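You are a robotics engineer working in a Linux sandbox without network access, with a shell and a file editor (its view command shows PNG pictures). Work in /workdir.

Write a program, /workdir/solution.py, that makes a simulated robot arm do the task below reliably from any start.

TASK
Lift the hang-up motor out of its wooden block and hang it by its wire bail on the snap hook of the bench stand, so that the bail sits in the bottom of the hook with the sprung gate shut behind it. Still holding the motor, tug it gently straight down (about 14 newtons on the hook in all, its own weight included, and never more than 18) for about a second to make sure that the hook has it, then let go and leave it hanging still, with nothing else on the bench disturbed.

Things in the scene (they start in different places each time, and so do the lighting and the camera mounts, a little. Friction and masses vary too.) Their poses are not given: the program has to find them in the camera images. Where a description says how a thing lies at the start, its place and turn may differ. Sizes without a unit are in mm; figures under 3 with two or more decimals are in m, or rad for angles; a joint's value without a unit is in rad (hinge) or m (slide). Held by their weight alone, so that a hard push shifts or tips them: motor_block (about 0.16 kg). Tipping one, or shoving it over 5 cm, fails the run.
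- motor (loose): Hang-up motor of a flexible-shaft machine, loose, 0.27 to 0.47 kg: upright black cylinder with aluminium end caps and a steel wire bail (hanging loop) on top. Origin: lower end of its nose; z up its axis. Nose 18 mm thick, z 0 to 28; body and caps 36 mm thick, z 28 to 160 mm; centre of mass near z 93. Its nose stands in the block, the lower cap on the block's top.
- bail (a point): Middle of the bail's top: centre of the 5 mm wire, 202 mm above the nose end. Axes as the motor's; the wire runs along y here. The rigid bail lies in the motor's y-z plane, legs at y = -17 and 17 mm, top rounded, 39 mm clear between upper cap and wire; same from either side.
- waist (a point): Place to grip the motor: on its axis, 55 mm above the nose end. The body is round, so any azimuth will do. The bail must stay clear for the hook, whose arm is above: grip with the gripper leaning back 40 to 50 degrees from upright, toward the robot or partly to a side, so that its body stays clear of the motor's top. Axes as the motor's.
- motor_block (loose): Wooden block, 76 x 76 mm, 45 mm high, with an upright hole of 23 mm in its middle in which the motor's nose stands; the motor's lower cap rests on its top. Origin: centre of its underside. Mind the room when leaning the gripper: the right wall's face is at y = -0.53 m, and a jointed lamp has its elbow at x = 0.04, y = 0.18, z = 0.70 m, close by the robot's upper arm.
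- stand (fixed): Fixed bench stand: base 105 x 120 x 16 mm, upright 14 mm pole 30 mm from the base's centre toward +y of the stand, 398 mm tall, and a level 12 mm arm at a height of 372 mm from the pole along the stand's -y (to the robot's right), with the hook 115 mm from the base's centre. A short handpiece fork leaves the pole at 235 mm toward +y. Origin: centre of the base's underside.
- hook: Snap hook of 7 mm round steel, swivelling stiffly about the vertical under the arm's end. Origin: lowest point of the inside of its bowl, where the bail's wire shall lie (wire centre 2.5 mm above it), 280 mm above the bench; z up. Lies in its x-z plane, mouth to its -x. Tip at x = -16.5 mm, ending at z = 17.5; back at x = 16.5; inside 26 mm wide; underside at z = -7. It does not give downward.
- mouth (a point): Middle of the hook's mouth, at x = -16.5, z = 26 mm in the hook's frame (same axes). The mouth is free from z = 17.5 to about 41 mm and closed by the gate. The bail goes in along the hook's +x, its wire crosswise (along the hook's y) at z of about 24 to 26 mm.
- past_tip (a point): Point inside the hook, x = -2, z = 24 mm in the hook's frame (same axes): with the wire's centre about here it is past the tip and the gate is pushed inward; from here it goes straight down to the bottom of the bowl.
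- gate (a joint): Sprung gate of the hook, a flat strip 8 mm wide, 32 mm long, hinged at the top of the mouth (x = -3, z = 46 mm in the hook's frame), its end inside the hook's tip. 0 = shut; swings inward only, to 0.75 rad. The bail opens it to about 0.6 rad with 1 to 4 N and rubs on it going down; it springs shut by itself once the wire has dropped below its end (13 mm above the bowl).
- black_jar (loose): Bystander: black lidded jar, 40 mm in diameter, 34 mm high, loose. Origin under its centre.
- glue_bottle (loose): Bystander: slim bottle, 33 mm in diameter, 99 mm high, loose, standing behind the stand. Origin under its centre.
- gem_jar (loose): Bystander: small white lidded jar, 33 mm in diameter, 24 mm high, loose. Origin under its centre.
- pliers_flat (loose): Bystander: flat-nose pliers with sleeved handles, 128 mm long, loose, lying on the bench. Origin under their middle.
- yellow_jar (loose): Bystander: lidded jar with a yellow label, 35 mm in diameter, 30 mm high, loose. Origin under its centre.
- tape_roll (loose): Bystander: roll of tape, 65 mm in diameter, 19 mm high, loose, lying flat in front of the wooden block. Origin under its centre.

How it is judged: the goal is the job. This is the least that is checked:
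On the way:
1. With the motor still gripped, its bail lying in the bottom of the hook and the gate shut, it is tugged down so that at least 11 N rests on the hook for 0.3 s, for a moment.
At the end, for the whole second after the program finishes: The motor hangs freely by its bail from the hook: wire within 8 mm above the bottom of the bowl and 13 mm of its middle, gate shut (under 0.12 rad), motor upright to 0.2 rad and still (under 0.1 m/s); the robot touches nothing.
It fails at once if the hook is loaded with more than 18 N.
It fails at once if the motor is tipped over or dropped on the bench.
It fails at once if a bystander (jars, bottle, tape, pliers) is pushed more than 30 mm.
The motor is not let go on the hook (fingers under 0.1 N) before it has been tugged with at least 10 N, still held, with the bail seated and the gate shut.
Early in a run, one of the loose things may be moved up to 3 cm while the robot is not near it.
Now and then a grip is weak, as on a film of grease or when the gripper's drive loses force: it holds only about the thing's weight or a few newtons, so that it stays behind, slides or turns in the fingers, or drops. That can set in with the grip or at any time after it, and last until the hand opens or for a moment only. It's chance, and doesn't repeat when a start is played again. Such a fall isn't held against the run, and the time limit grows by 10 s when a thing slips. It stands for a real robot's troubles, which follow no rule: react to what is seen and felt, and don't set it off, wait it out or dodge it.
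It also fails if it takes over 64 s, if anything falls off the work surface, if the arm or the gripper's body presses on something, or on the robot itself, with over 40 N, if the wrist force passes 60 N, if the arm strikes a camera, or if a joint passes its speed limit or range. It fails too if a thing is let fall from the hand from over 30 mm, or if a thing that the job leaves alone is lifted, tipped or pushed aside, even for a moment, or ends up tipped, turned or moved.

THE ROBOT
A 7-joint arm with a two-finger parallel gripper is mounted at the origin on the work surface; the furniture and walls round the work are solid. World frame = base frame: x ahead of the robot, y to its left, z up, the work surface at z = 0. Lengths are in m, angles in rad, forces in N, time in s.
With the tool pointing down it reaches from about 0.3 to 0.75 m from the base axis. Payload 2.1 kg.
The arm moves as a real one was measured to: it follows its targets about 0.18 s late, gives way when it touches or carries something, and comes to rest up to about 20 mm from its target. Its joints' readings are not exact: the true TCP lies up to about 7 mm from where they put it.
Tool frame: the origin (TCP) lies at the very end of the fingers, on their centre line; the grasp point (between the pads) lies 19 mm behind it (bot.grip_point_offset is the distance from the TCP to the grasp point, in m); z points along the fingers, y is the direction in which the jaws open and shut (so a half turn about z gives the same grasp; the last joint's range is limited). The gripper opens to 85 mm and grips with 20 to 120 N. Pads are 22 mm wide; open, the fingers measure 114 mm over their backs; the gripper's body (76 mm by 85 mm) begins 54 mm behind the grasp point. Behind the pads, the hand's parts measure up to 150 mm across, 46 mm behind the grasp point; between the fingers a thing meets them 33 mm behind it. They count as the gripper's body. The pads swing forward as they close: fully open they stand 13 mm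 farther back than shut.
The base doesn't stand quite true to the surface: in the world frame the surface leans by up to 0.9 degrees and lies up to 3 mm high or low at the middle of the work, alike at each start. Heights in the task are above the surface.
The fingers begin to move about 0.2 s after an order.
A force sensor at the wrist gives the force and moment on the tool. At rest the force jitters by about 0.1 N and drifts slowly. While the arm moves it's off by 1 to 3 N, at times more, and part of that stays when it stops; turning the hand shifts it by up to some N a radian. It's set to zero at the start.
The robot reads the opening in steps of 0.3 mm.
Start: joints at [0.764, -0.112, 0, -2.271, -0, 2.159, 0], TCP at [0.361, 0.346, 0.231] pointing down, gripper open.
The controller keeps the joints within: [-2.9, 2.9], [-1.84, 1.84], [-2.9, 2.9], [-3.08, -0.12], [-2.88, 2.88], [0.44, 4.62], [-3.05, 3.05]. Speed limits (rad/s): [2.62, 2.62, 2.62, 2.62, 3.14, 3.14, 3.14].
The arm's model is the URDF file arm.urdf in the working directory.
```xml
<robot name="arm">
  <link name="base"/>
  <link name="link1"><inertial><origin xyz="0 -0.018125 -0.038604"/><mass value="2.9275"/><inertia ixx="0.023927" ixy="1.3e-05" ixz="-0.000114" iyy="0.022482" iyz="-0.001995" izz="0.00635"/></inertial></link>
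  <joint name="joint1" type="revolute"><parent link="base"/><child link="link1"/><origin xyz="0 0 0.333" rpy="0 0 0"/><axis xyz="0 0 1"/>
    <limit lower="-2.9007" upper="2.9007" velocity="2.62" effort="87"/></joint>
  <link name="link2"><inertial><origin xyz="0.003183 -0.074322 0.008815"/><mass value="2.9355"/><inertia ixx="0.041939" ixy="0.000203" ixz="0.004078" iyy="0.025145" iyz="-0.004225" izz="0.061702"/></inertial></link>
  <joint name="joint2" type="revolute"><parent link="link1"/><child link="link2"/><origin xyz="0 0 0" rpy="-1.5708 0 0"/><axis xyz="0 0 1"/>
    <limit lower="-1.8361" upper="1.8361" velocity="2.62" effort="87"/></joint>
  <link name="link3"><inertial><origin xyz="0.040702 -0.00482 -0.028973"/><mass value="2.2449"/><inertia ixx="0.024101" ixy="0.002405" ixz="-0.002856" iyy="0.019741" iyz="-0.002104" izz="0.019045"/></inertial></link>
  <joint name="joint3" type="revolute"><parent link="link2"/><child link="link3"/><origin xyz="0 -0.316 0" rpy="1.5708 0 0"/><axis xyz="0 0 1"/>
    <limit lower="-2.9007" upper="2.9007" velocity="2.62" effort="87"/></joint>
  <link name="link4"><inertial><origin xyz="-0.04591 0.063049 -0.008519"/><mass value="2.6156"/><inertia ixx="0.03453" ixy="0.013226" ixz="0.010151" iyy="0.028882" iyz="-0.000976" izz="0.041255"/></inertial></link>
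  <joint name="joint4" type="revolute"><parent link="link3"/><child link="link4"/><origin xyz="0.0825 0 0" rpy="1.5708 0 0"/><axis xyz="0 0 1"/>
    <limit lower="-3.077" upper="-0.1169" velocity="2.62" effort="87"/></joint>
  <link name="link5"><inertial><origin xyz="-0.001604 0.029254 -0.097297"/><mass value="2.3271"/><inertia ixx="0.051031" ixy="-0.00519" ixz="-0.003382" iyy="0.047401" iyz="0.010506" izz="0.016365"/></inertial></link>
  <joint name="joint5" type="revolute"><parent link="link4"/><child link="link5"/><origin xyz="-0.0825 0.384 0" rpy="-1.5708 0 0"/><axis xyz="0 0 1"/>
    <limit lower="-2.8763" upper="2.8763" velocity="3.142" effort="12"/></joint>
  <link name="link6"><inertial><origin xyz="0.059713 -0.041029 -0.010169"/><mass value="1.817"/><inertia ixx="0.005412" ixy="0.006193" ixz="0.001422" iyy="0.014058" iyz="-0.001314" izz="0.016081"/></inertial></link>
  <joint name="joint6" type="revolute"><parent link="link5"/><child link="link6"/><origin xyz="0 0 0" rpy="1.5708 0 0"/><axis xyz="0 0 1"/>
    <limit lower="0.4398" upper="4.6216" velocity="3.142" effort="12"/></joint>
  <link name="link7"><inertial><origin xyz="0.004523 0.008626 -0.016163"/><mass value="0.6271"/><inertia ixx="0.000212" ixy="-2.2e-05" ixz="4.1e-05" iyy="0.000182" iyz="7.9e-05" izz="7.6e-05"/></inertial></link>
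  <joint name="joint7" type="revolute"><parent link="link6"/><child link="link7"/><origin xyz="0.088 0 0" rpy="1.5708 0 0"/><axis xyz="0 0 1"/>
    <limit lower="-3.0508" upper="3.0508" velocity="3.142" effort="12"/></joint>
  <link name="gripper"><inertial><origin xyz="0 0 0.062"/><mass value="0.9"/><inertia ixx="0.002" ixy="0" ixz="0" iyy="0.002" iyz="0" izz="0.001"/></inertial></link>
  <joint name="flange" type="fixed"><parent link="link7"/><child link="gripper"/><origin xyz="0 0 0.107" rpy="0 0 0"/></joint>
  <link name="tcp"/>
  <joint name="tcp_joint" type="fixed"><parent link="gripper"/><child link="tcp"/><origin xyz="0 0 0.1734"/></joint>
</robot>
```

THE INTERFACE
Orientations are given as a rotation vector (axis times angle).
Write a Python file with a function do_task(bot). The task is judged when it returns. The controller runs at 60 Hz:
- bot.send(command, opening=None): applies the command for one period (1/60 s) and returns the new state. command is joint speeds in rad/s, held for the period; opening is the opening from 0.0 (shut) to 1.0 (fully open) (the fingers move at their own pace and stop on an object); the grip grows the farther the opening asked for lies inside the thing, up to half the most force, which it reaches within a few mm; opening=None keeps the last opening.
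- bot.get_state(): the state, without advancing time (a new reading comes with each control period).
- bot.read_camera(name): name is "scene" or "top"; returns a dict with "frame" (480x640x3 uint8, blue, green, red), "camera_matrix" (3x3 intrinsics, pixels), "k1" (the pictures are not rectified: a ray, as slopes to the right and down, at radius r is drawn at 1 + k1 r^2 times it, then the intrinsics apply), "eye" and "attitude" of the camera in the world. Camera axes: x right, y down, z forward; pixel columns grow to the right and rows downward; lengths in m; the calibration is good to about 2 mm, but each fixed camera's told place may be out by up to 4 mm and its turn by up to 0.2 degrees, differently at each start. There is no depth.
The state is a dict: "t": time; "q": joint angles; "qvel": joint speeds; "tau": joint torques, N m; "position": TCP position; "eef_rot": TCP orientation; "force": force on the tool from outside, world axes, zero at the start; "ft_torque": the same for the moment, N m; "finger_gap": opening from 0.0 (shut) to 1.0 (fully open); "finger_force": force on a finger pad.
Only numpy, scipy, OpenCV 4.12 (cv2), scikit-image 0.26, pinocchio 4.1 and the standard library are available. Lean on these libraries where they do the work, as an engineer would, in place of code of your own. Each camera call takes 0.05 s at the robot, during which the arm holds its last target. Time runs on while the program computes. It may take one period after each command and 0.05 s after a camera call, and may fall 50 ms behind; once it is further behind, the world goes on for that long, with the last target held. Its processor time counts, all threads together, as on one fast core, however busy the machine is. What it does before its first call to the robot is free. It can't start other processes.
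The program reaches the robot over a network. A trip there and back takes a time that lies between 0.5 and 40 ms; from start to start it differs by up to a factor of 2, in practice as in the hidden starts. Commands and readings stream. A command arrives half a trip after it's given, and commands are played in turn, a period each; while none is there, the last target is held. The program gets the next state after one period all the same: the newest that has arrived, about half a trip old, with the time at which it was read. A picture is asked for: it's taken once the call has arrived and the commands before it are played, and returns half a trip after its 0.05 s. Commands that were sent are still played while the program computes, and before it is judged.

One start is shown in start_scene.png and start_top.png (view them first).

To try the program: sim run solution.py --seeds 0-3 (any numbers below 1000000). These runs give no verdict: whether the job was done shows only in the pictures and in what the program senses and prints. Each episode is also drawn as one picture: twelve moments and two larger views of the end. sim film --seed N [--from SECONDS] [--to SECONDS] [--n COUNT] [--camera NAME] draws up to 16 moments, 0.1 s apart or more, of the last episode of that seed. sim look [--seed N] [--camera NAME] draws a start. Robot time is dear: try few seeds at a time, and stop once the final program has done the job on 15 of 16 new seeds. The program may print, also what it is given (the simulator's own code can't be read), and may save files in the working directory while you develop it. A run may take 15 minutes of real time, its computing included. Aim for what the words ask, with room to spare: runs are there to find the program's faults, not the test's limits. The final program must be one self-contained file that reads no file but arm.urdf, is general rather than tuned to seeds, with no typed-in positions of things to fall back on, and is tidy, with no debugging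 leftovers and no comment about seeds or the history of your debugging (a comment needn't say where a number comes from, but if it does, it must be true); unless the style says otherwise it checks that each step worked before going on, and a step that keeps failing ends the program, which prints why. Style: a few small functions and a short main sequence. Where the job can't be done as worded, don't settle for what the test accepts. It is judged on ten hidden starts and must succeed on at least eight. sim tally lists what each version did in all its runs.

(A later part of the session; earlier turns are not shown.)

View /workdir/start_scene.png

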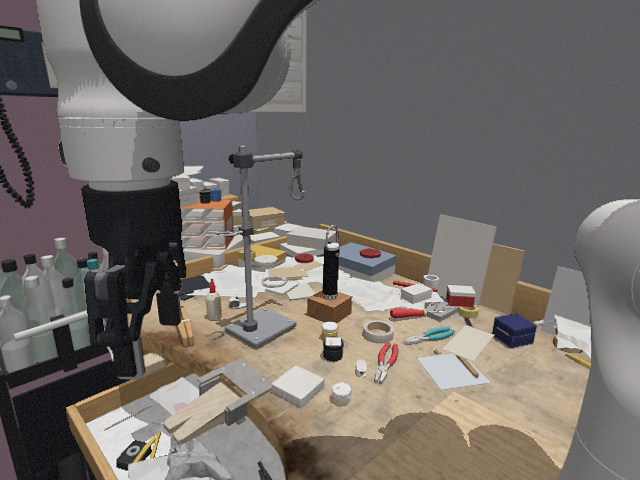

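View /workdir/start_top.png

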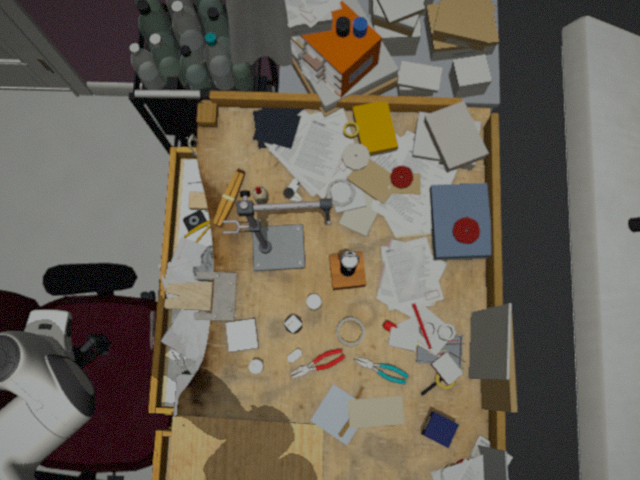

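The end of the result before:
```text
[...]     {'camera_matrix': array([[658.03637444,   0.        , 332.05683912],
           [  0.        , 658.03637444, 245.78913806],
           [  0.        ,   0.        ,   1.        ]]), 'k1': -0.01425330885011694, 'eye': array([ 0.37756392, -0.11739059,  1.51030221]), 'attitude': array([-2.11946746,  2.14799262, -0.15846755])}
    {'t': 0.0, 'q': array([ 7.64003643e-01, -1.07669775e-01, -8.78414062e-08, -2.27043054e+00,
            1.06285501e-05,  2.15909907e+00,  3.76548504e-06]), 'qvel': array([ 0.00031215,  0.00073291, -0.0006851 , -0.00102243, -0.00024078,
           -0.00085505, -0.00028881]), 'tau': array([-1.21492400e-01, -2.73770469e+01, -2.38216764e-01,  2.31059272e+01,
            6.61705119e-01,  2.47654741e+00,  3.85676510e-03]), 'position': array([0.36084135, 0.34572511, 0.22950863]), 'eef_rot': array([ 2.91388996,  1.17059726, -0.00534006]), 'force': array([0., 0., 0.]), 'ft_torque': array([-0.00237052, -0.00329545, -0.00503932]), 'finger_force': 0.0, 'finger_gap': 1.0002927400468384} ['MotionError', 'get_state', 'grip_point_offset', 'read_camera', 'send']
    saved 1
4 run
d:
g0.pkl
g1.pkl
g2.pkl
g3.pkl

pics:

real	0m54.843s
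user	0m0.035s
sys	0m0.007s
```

```bash
cd /workdir; cat > view.py <<'E'
import pickle,cv2,numpy as np
rows=[]
for i in range(4):
    d=pickle.load(open(f'd/g{i}.pkl','rb'))
    f=np.mean([c['frame'] for c in d['scene']],0).astype(np.uint8)
    print(np.std([c['frame'] for c in d['scene']],0).mean(), np.std([c['frame'] for c in d['top']],0).mean())
    rows.append(cv2.resize(f[125:365,200:400],None,fx=4,fy=4,interpolation=cv2.INTER_CUBIC))
cv2.imwrite('a.png',np.hstack(rows[:2]));cv2.imwrite('a2.png',np.hstack(rows[2:]))
rows=[]
for i in range(4):
    d=pickle.load(open(f'd/g{i}.pkl','rb'))
    f=np.mean([c['frame'] for c in d['top']],0).astype(np.uint8)
    rows.append(cv2.resize(f[170:320,210:410],None,fx=4,fy=4,interpolation=cv2.INTER_CUBIC))
cv2.imwrite('b.png',np.vstack([np.hstack(rows[:2]),np.hstack(rows[2:])]))
E
python view.py; ls pics; sim tally
```

View /workdir/a.png

View /workdir/a2.png

View /workdir/b.png

```text
1.556350903478696 1.9053265926235556
1.6980529086995242 1.9455587025465093
1.585283784808993 1.970307397842672
1.716843415285987 1.89159838338052
version 1, grab.py: 4 runs, on seeds 0-3; peak wrist force 0 N, highest fall 0 mm, largest shift of a thing to be left alone 0 mm
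The program as it stands hasn't run.
```

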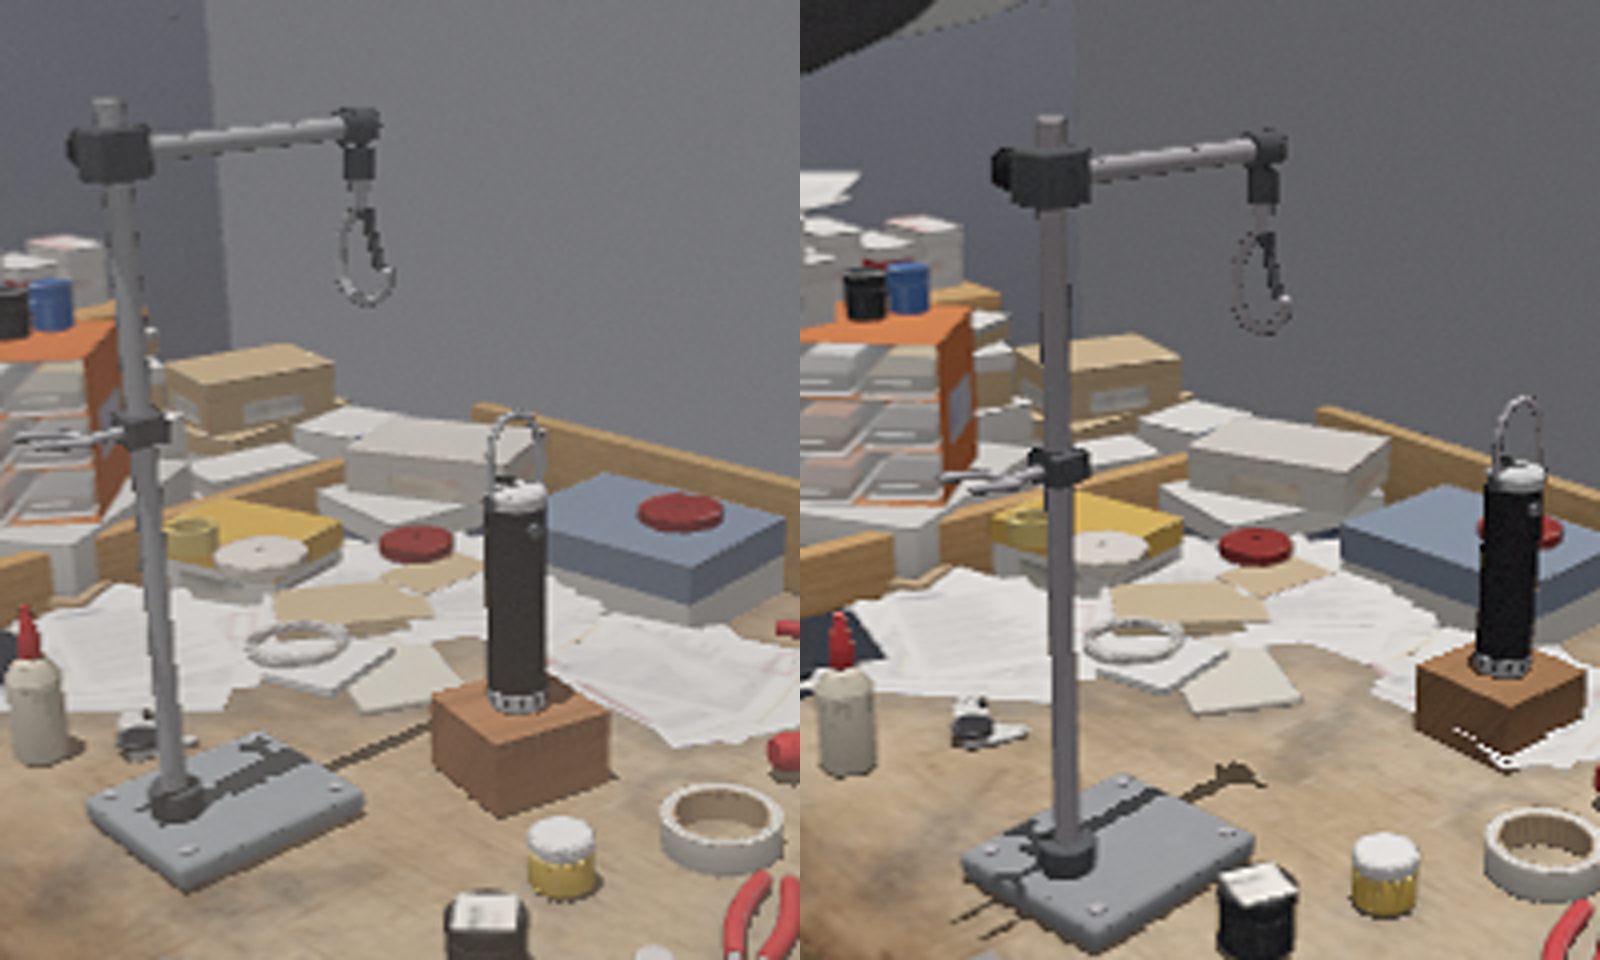

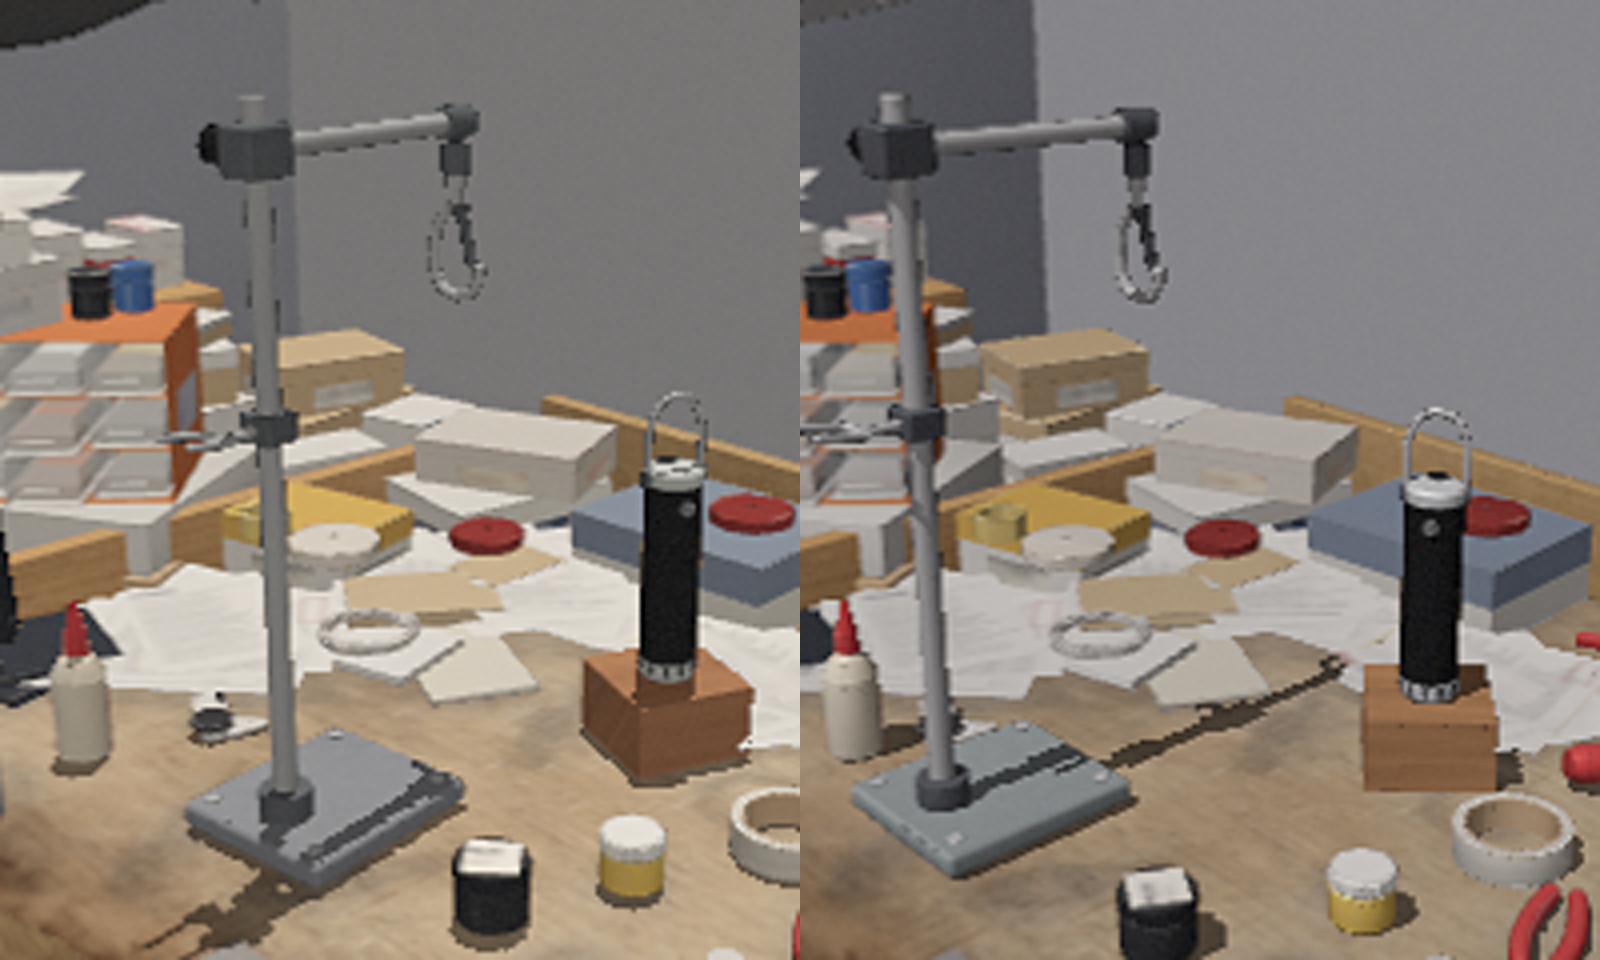

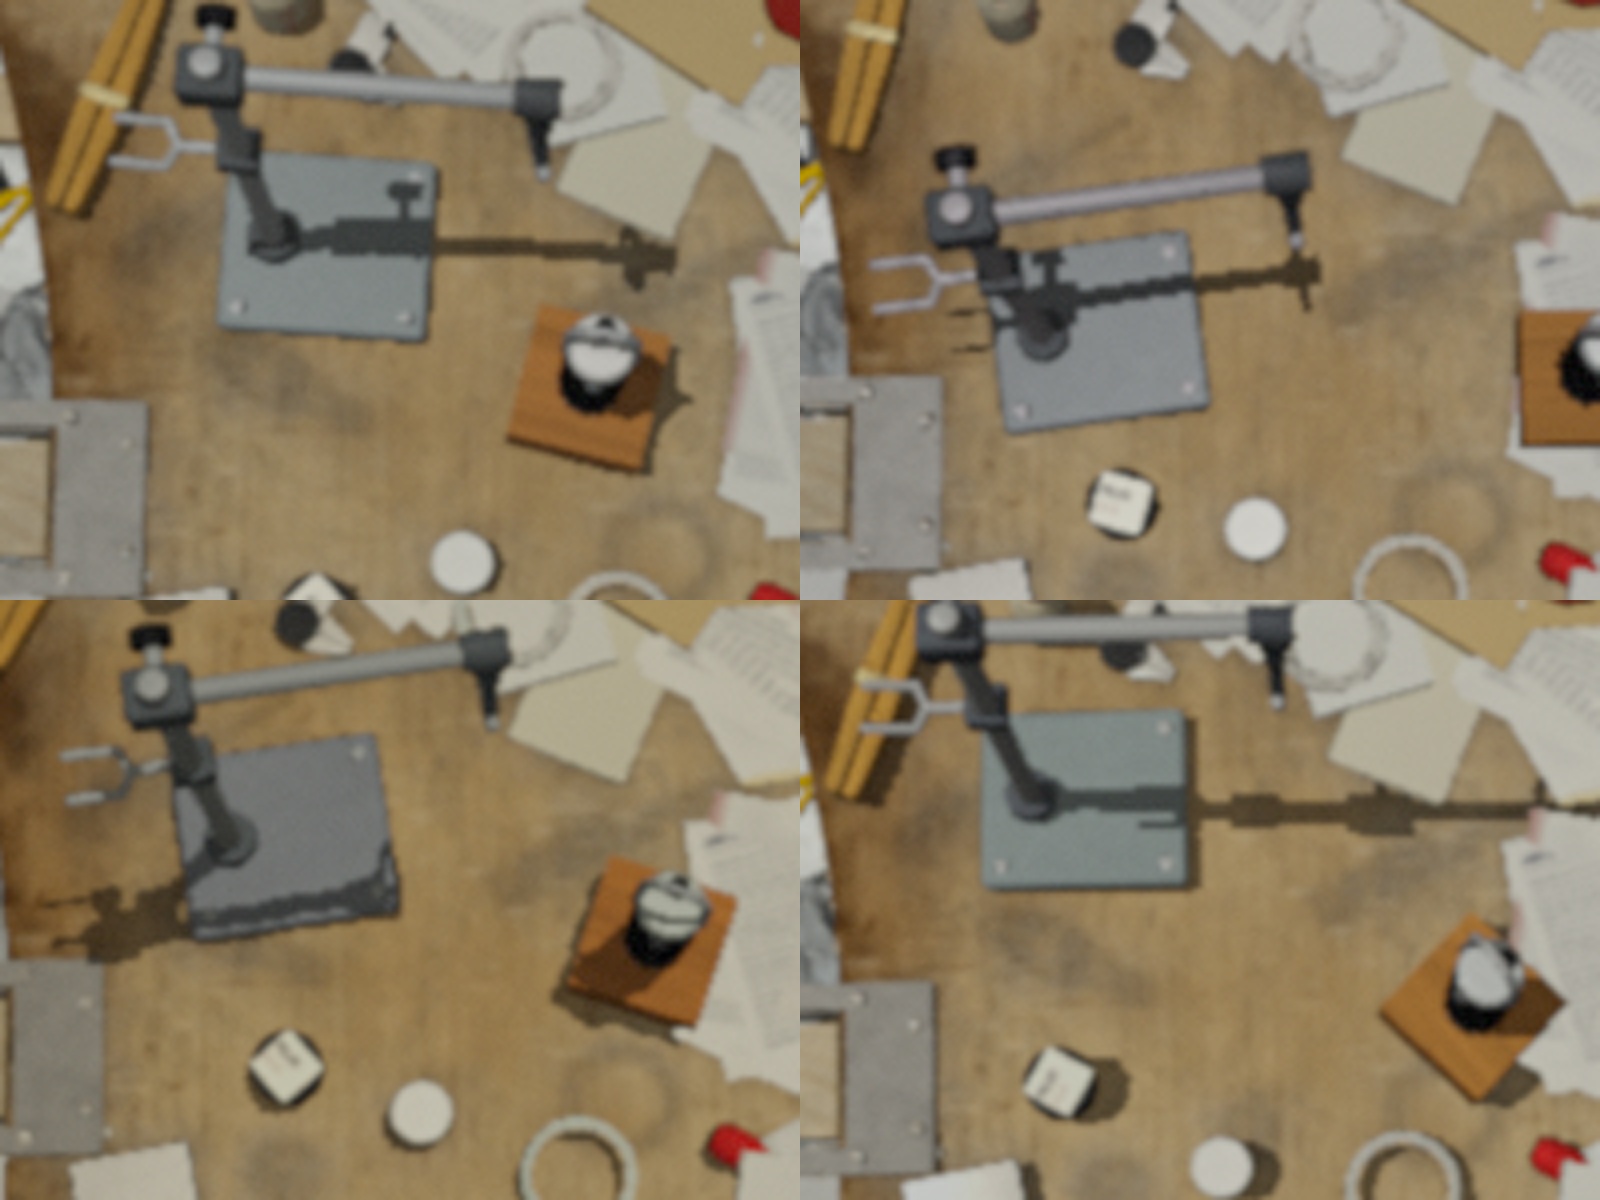

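```bash
cd /workdir; cat > grab.py <<'E'
import numpy as np, pickle, time, os
def do_task(bot):
    out={'s':bot.get_state()}
    for n in ('scene','top'):
        out[n]=[bot.read_camera(n) for _ in range(2)]
    i=0
    while True:
        try: f=open(f'd/g{i}.pkl','xb'); break
        except FileExistsError: i+=1
    pickle.dump(out,f); f.close()
    print('saved',i, bot.get_state()['t'], bot.grip_point_offset)
E
time sim run grab.py --seeds 4-15 | grep -E "seed|saved"
cat > view.py <<'E'
import pickle,cv2,numpy as np
R=[];T=[]
for i in range(4,16):
    d=pickle.load(open(f'd/g{i}.pkl','rb'))
    R.append(cv2.resize(d['scene'][0]['frame'][125:365,190:410],None,fx=2,fy=2,interpolation=cv2.INTER_CUBIC))
    T.append(cv2.resize(d['top'][0]['frame'][150:330,200:420],None,fx=2,fy=2,interpolation=cv2.INTER_CUBIC))
g=lambda R:np.vstack([np.hstack(R[i:i+4]) for i in (0,4,8)])
cv2.imwrite('a.png',g(R));cv2.imwrite('b.png',g(T))
E
python view.py
```

View /workdir/a.png

View /workdir/b.png

```text
seed 4: ran (1.55 s)
    saved 6 0.25 0.0187
seed 5: ran (1.56 s)
    saved 4 0.25 0.0187
seed 6: ran (1.53 s)
    saved 5 0.2333 0.0187
seed 7: ran (1.53 s)
    saved 7 0.2333 0.0187
seed 8: ran (1.54 s)
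    saved 9 0.2417 0.0187
seed 9: ran (1.55 s)
    saved 10 0.2417 0.0187
seed 10: ran (1.53 s)
    saved 8 0.2333 0.0187
seed 11: ran (1.54 s)
    saved 11 0.2417 0.0187
seed 12: ran (1.53 s)
    saved 12 0.2333 0.0187
seed 13: ran (1.62 s, 0.07 s of it while the program computed)
    saved 13 0.3167 0.0187
seed 14: ran (1.53 s)
    saved 14 0.2333 0.0187
seed 15: ran (1.54 s)
    saved 15 0.2417 0.0187

real	1m18.356s
user	0m0.033s
sys	0m0.035s
```

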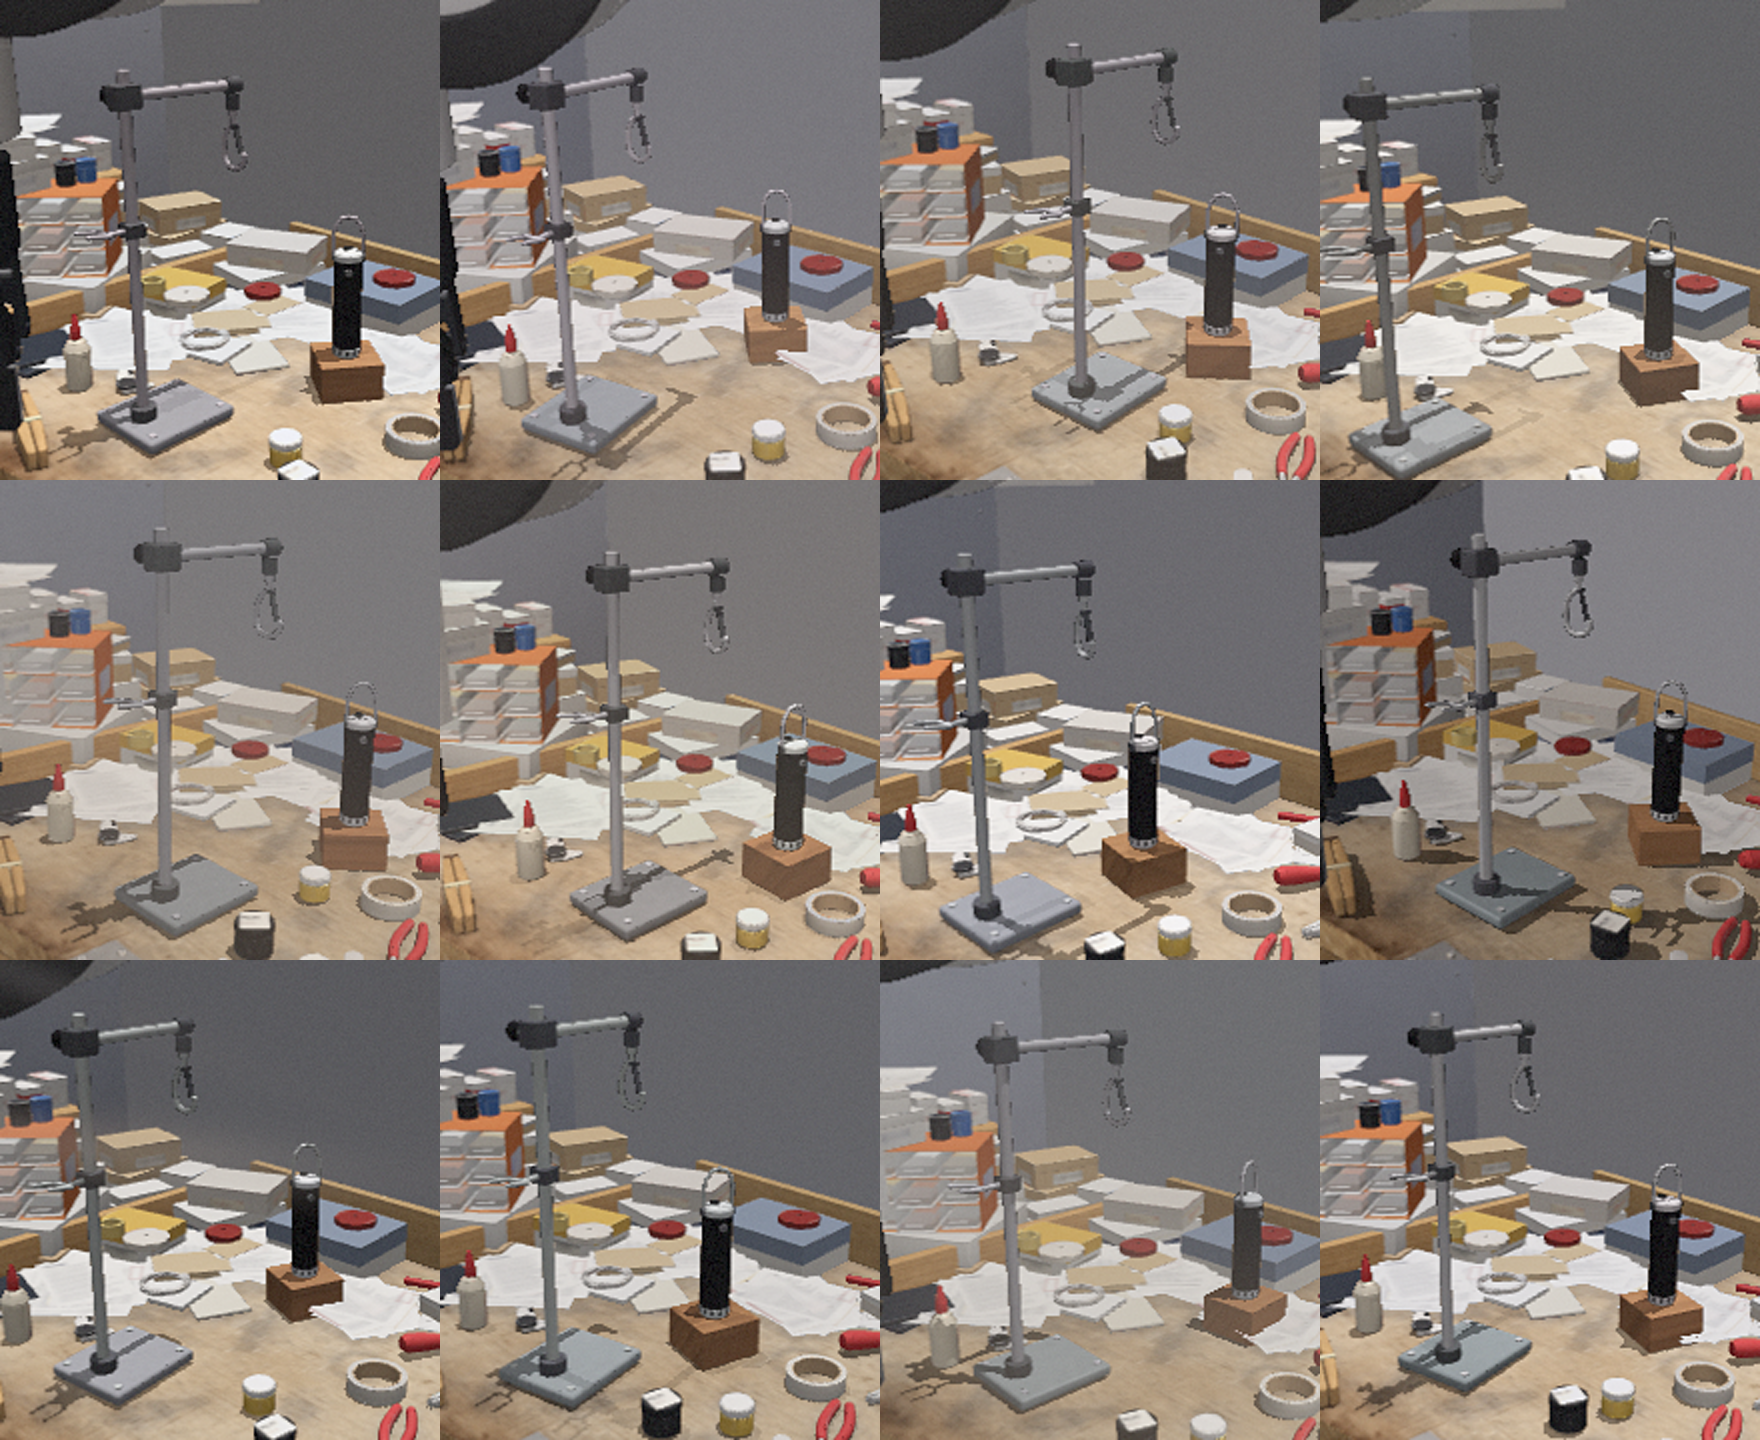

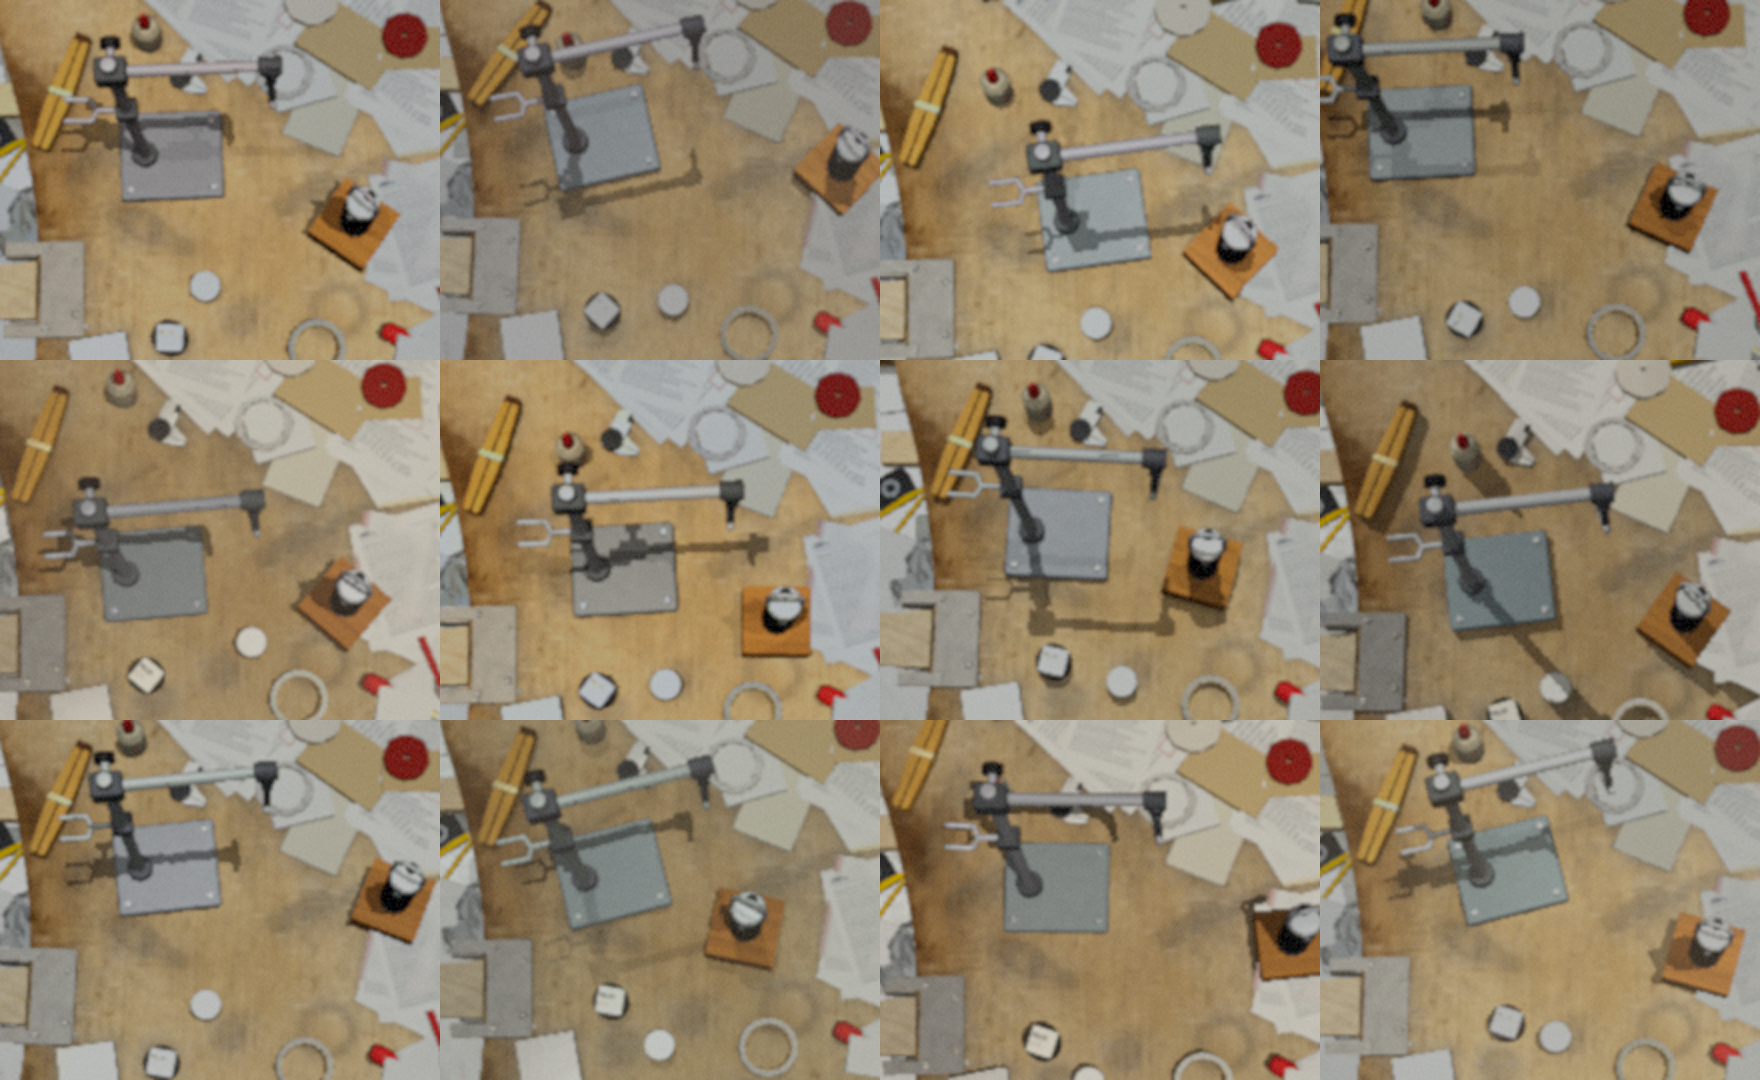

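```bash
cd /workdir; cat > vis.py <<'E'
import numpy as np, cv2
from scipy.optimize import minimize
from scipy.spatial.transform import Rotation
MM=1e-3
def unit(v): return v/np.linalg.norm(v,axis=-1,keepdims=True)
def rot_z(a): return Rotation.from_rotvec([0,0,a]).as_matrix()
class View:
    def __init__(s,shots):
        c=shots[0]; s.K=c['camera_matrix']; s.k1=c['k1']; s.eye=np.array(c['eye']); s.R=Rotation.from_rotvec(c['attitude']).as_matrix()
        s.img=np.mean([x['frame'] for x in shots],0).astype(np.float32); s.shift=np.zeros(2)
        s.log=np.log(s.img+10)
    def project(s,p):
        c=(p-s.eye)@s.R; u=c[...,:2]/c[...,2:]
        return u*(1+s.k1*(u*u).sum(-1,keepdims=True))*s.K[0,0]+s.K[:2,2]+s.shift
    def sample(s,p,img=None):
        uv=s.project(p).astype(np.float32)
        return cv2.remap(s.log if img is None else img,uv.reshape(-1,uv.shape[-2],2),None,cv2.INTER_LINEAR,borderMode=cv2.BORDER_REPLICATE).reshape(*uv.shape[:-1],3)
def rod(a,b,r,n,eye):
    a,b=np.array(a)*MM,np.array(b)*MM
    p=np.linspace(a,b,n); side=unit(np.cross(b-a,p-eye))
    side=np.vstack([side,-side]); return np.vstack([p,p])+r*MM*side,side
def poly(c,n):
    c=np.array(c)*MM;P=[];N=[]
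    for a,b in zip(c,np.roll(c,-1,0)):
        P.append(np.linspace(a,b,n+2)[1:-1]);N.append(np.tile(unit(np.cross(b-a,[0,0,1])),(n,1)))
    return np.vstack(P),np.vstack(N)
E
cat > t1.py <<'E'
from vis import *
import pickle,time
def model(eye,top):
    L=[rod([0,30,60],[0,30,340],7,14,eye),rod([0,5,372],[0,-95,372],6,12,eye),rod([0,30,390],[0,30,396],7,2,eye)]
    if top: L.append(poly([[-52.5,-60,14],[52.5,-60,14],[52.5,60,14],[-52.5,60,14]],6))
    return np.vstack([l[0] for l in L]),np.vstack([l[1] for l in L])
def resp(v,P,N,d):
    return np.tanh(np.abs(v.sample(P+d*N)-v.sample(P-d*N)).mean(-1)/0.25).mean(-1)
out=[]
for i in range(16):
    d=pickle.load(open(f'd/g{i}.pkl','rb')); V=[View(d['scene']),View(d['top'])]
    g=np.stack(np.meshgrid(np.arange(.45,.68,.004),np.arange(-.12,.12,.004),[0],indexing='ij'),-1).reshape(-1,3)
    best=(0,)
    for yaw in np.arange(-.3,.4,.04):
        R=rot_z(yaw);s=0
        for k,v in enumerate(V):
            P,N=model((v.eye-[.56,0,0])@R,k); s=s+resp(v,g[:,None]+P@R.T,N@R.T,.004)
        if s.max()>best[0]: best=(s.max(),g[s.argmax()],yaw)
    xs=[]
    def f(x):
        R=rot_z(x[2]/100);p=best[1]+[x[0]*MM,x[1]*MM,0];s=0
        for k,v in enumerate(V):
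            v.shift=x[3:5]*.5*(k==0)
            P,N=model((v.eye-p)@R,k); s+=resp(v,p+P@R.T,N@R.T,.002)
        return -s
    x0=np.array([0,0,best[2]*100,0,0]); r=minimize(f,x0,method='Nelder-Mead',options=dict(initial_simplex=np.vstack([x0,x0+2*np.eye(5)]),xatol=.05,fatol=1e-4))
    f(r.x);p=best[1]+[r.x[0]*MM,r.x[1]*MM,0];print(i,p.round(4),r.x.round(2),round(r.fun,2)); out.append((V,p,rot_z(r.x[2]/100)))
pickle.dump(out,open('st.pkl','wb'))
def warp(v,p,R,c,ax,ay,w,h,s=8):
    a,b=np.meshgrid(np.arange(-w*s,w*s)/s,-np.arange(-h*s,h*s)/s)
    P=(np.array(c)+a[...,None]*ax+b[...,None]*ay)*MM
    return v.sample(p+P@R.T,v.img)
def grid(im,w,h,s=8):
    im=im.astype(np.uint8).copy()
    for x in range(0,2*w+1,10):
        for y in range(0,2*h+1,10): cv2.circle(im,(x*s,y*s),2,(0,0,255) if (x!=w and y!=h) else (0,255,0),-1)
    return im
X,Y,Z=np.eye(3)
ims=[]
for c in ([0,-115,330],[0,30,330]):
    ims.append(grid(np.mean([warp(V[0],p,R,c,unit(np.cross((p+R@np.array(c)*MM-V[0].eye)@R,Z)),Z,40,70) for V,p,R in out],0)*1.5,40,70))
ims.append(grid(np.mean([warp(V[1],p,R,[0,-45,372],X,Y,40,100,5.6) for V,p,R in out],0)*1.3,40,100,5)[:0] if 0 else np.zeros((1120,2,3),np.uint8))
cv2.imwrite('a.png',np.hstack(ims))
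cv2.imwrite('b.png',grid(np.mean([warp(V[1],p,R,[0,-40,372],-Y,X,100,50) for V,p,R in out],0)*1.3,100,50))
E
time python t1.py
```

View /workdir/a.png

View /workdir/b.png

```text
0 [ 0.6732 -0.0016  0.    ] [-0.78  2.36 -3.24  3.49  2.68] -1.33
1 [0.6066 0.0115 0.    ] [ 0.62 -0.54  9.47  0.03  0.03] -1.31
2 [0.6445 0.002  0.    ] [-1.54 -1.97 18.79  0.21  4.13] -1.3
3 [0.6784 0.0127 0.    ] [ 3.700e-01  7.300e-01 -3.131e+01  3.000e-02  1.850e+00] -1.27
4 [0.6797 0.0007 0.    ] [ 1.73  0.67 -5.72 -0.39 -0.57] -1.37
5 [0.6779 0.009  0.    ] [-0.07 -3.04 11.99 -1.28  2.49] -1.19
6 [ 0.618  -0.0575  0.    ] [ 0.02 -1.45  5.89  0.23 -0.28] -1.33
7 [0.6737 0.0573 0.    ] [-0.31  1.29 18.   -1.51  3.32] -1.22
8 [ 0.6023 -0.0015  0.    ] [ 0.32 -1.53  4.54  0.27 -0.02] -1.08
9 [ 0.6202 -0.0218  0.    ] [-1.8   2.22  0.65  0.22 -1.31] -1.36
10 [0.6535 0.0121 0.    ] [-0.54  0.13 -3.32  3.32  2.49] -1.46
11 [ 0.6141 -0.0046  0.    ] [ 0.06 -0.62 12.49 -1.01  2.45] -1.4
12 [0.6792 0.0028 0.    ] [ 1.19 -1.19 17.64  2.07  0.99] -1.31
13 [0.6563 0.0096 0.    ] [-1.67  1.55 23.39  2.61 -2.3 ] -1.19
14 [ 0.6742 -0.001   0.    ] [  0.22  -0.99 -16.25   0.49  -0.47] -1.25
15 [ 0.6732 -0.0103  0.    ] [-0.85  1.69 14.65  3.02  2.41] -1.19

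real	0m57.723s
user	0m39.597s
sys	0m22.653s
```

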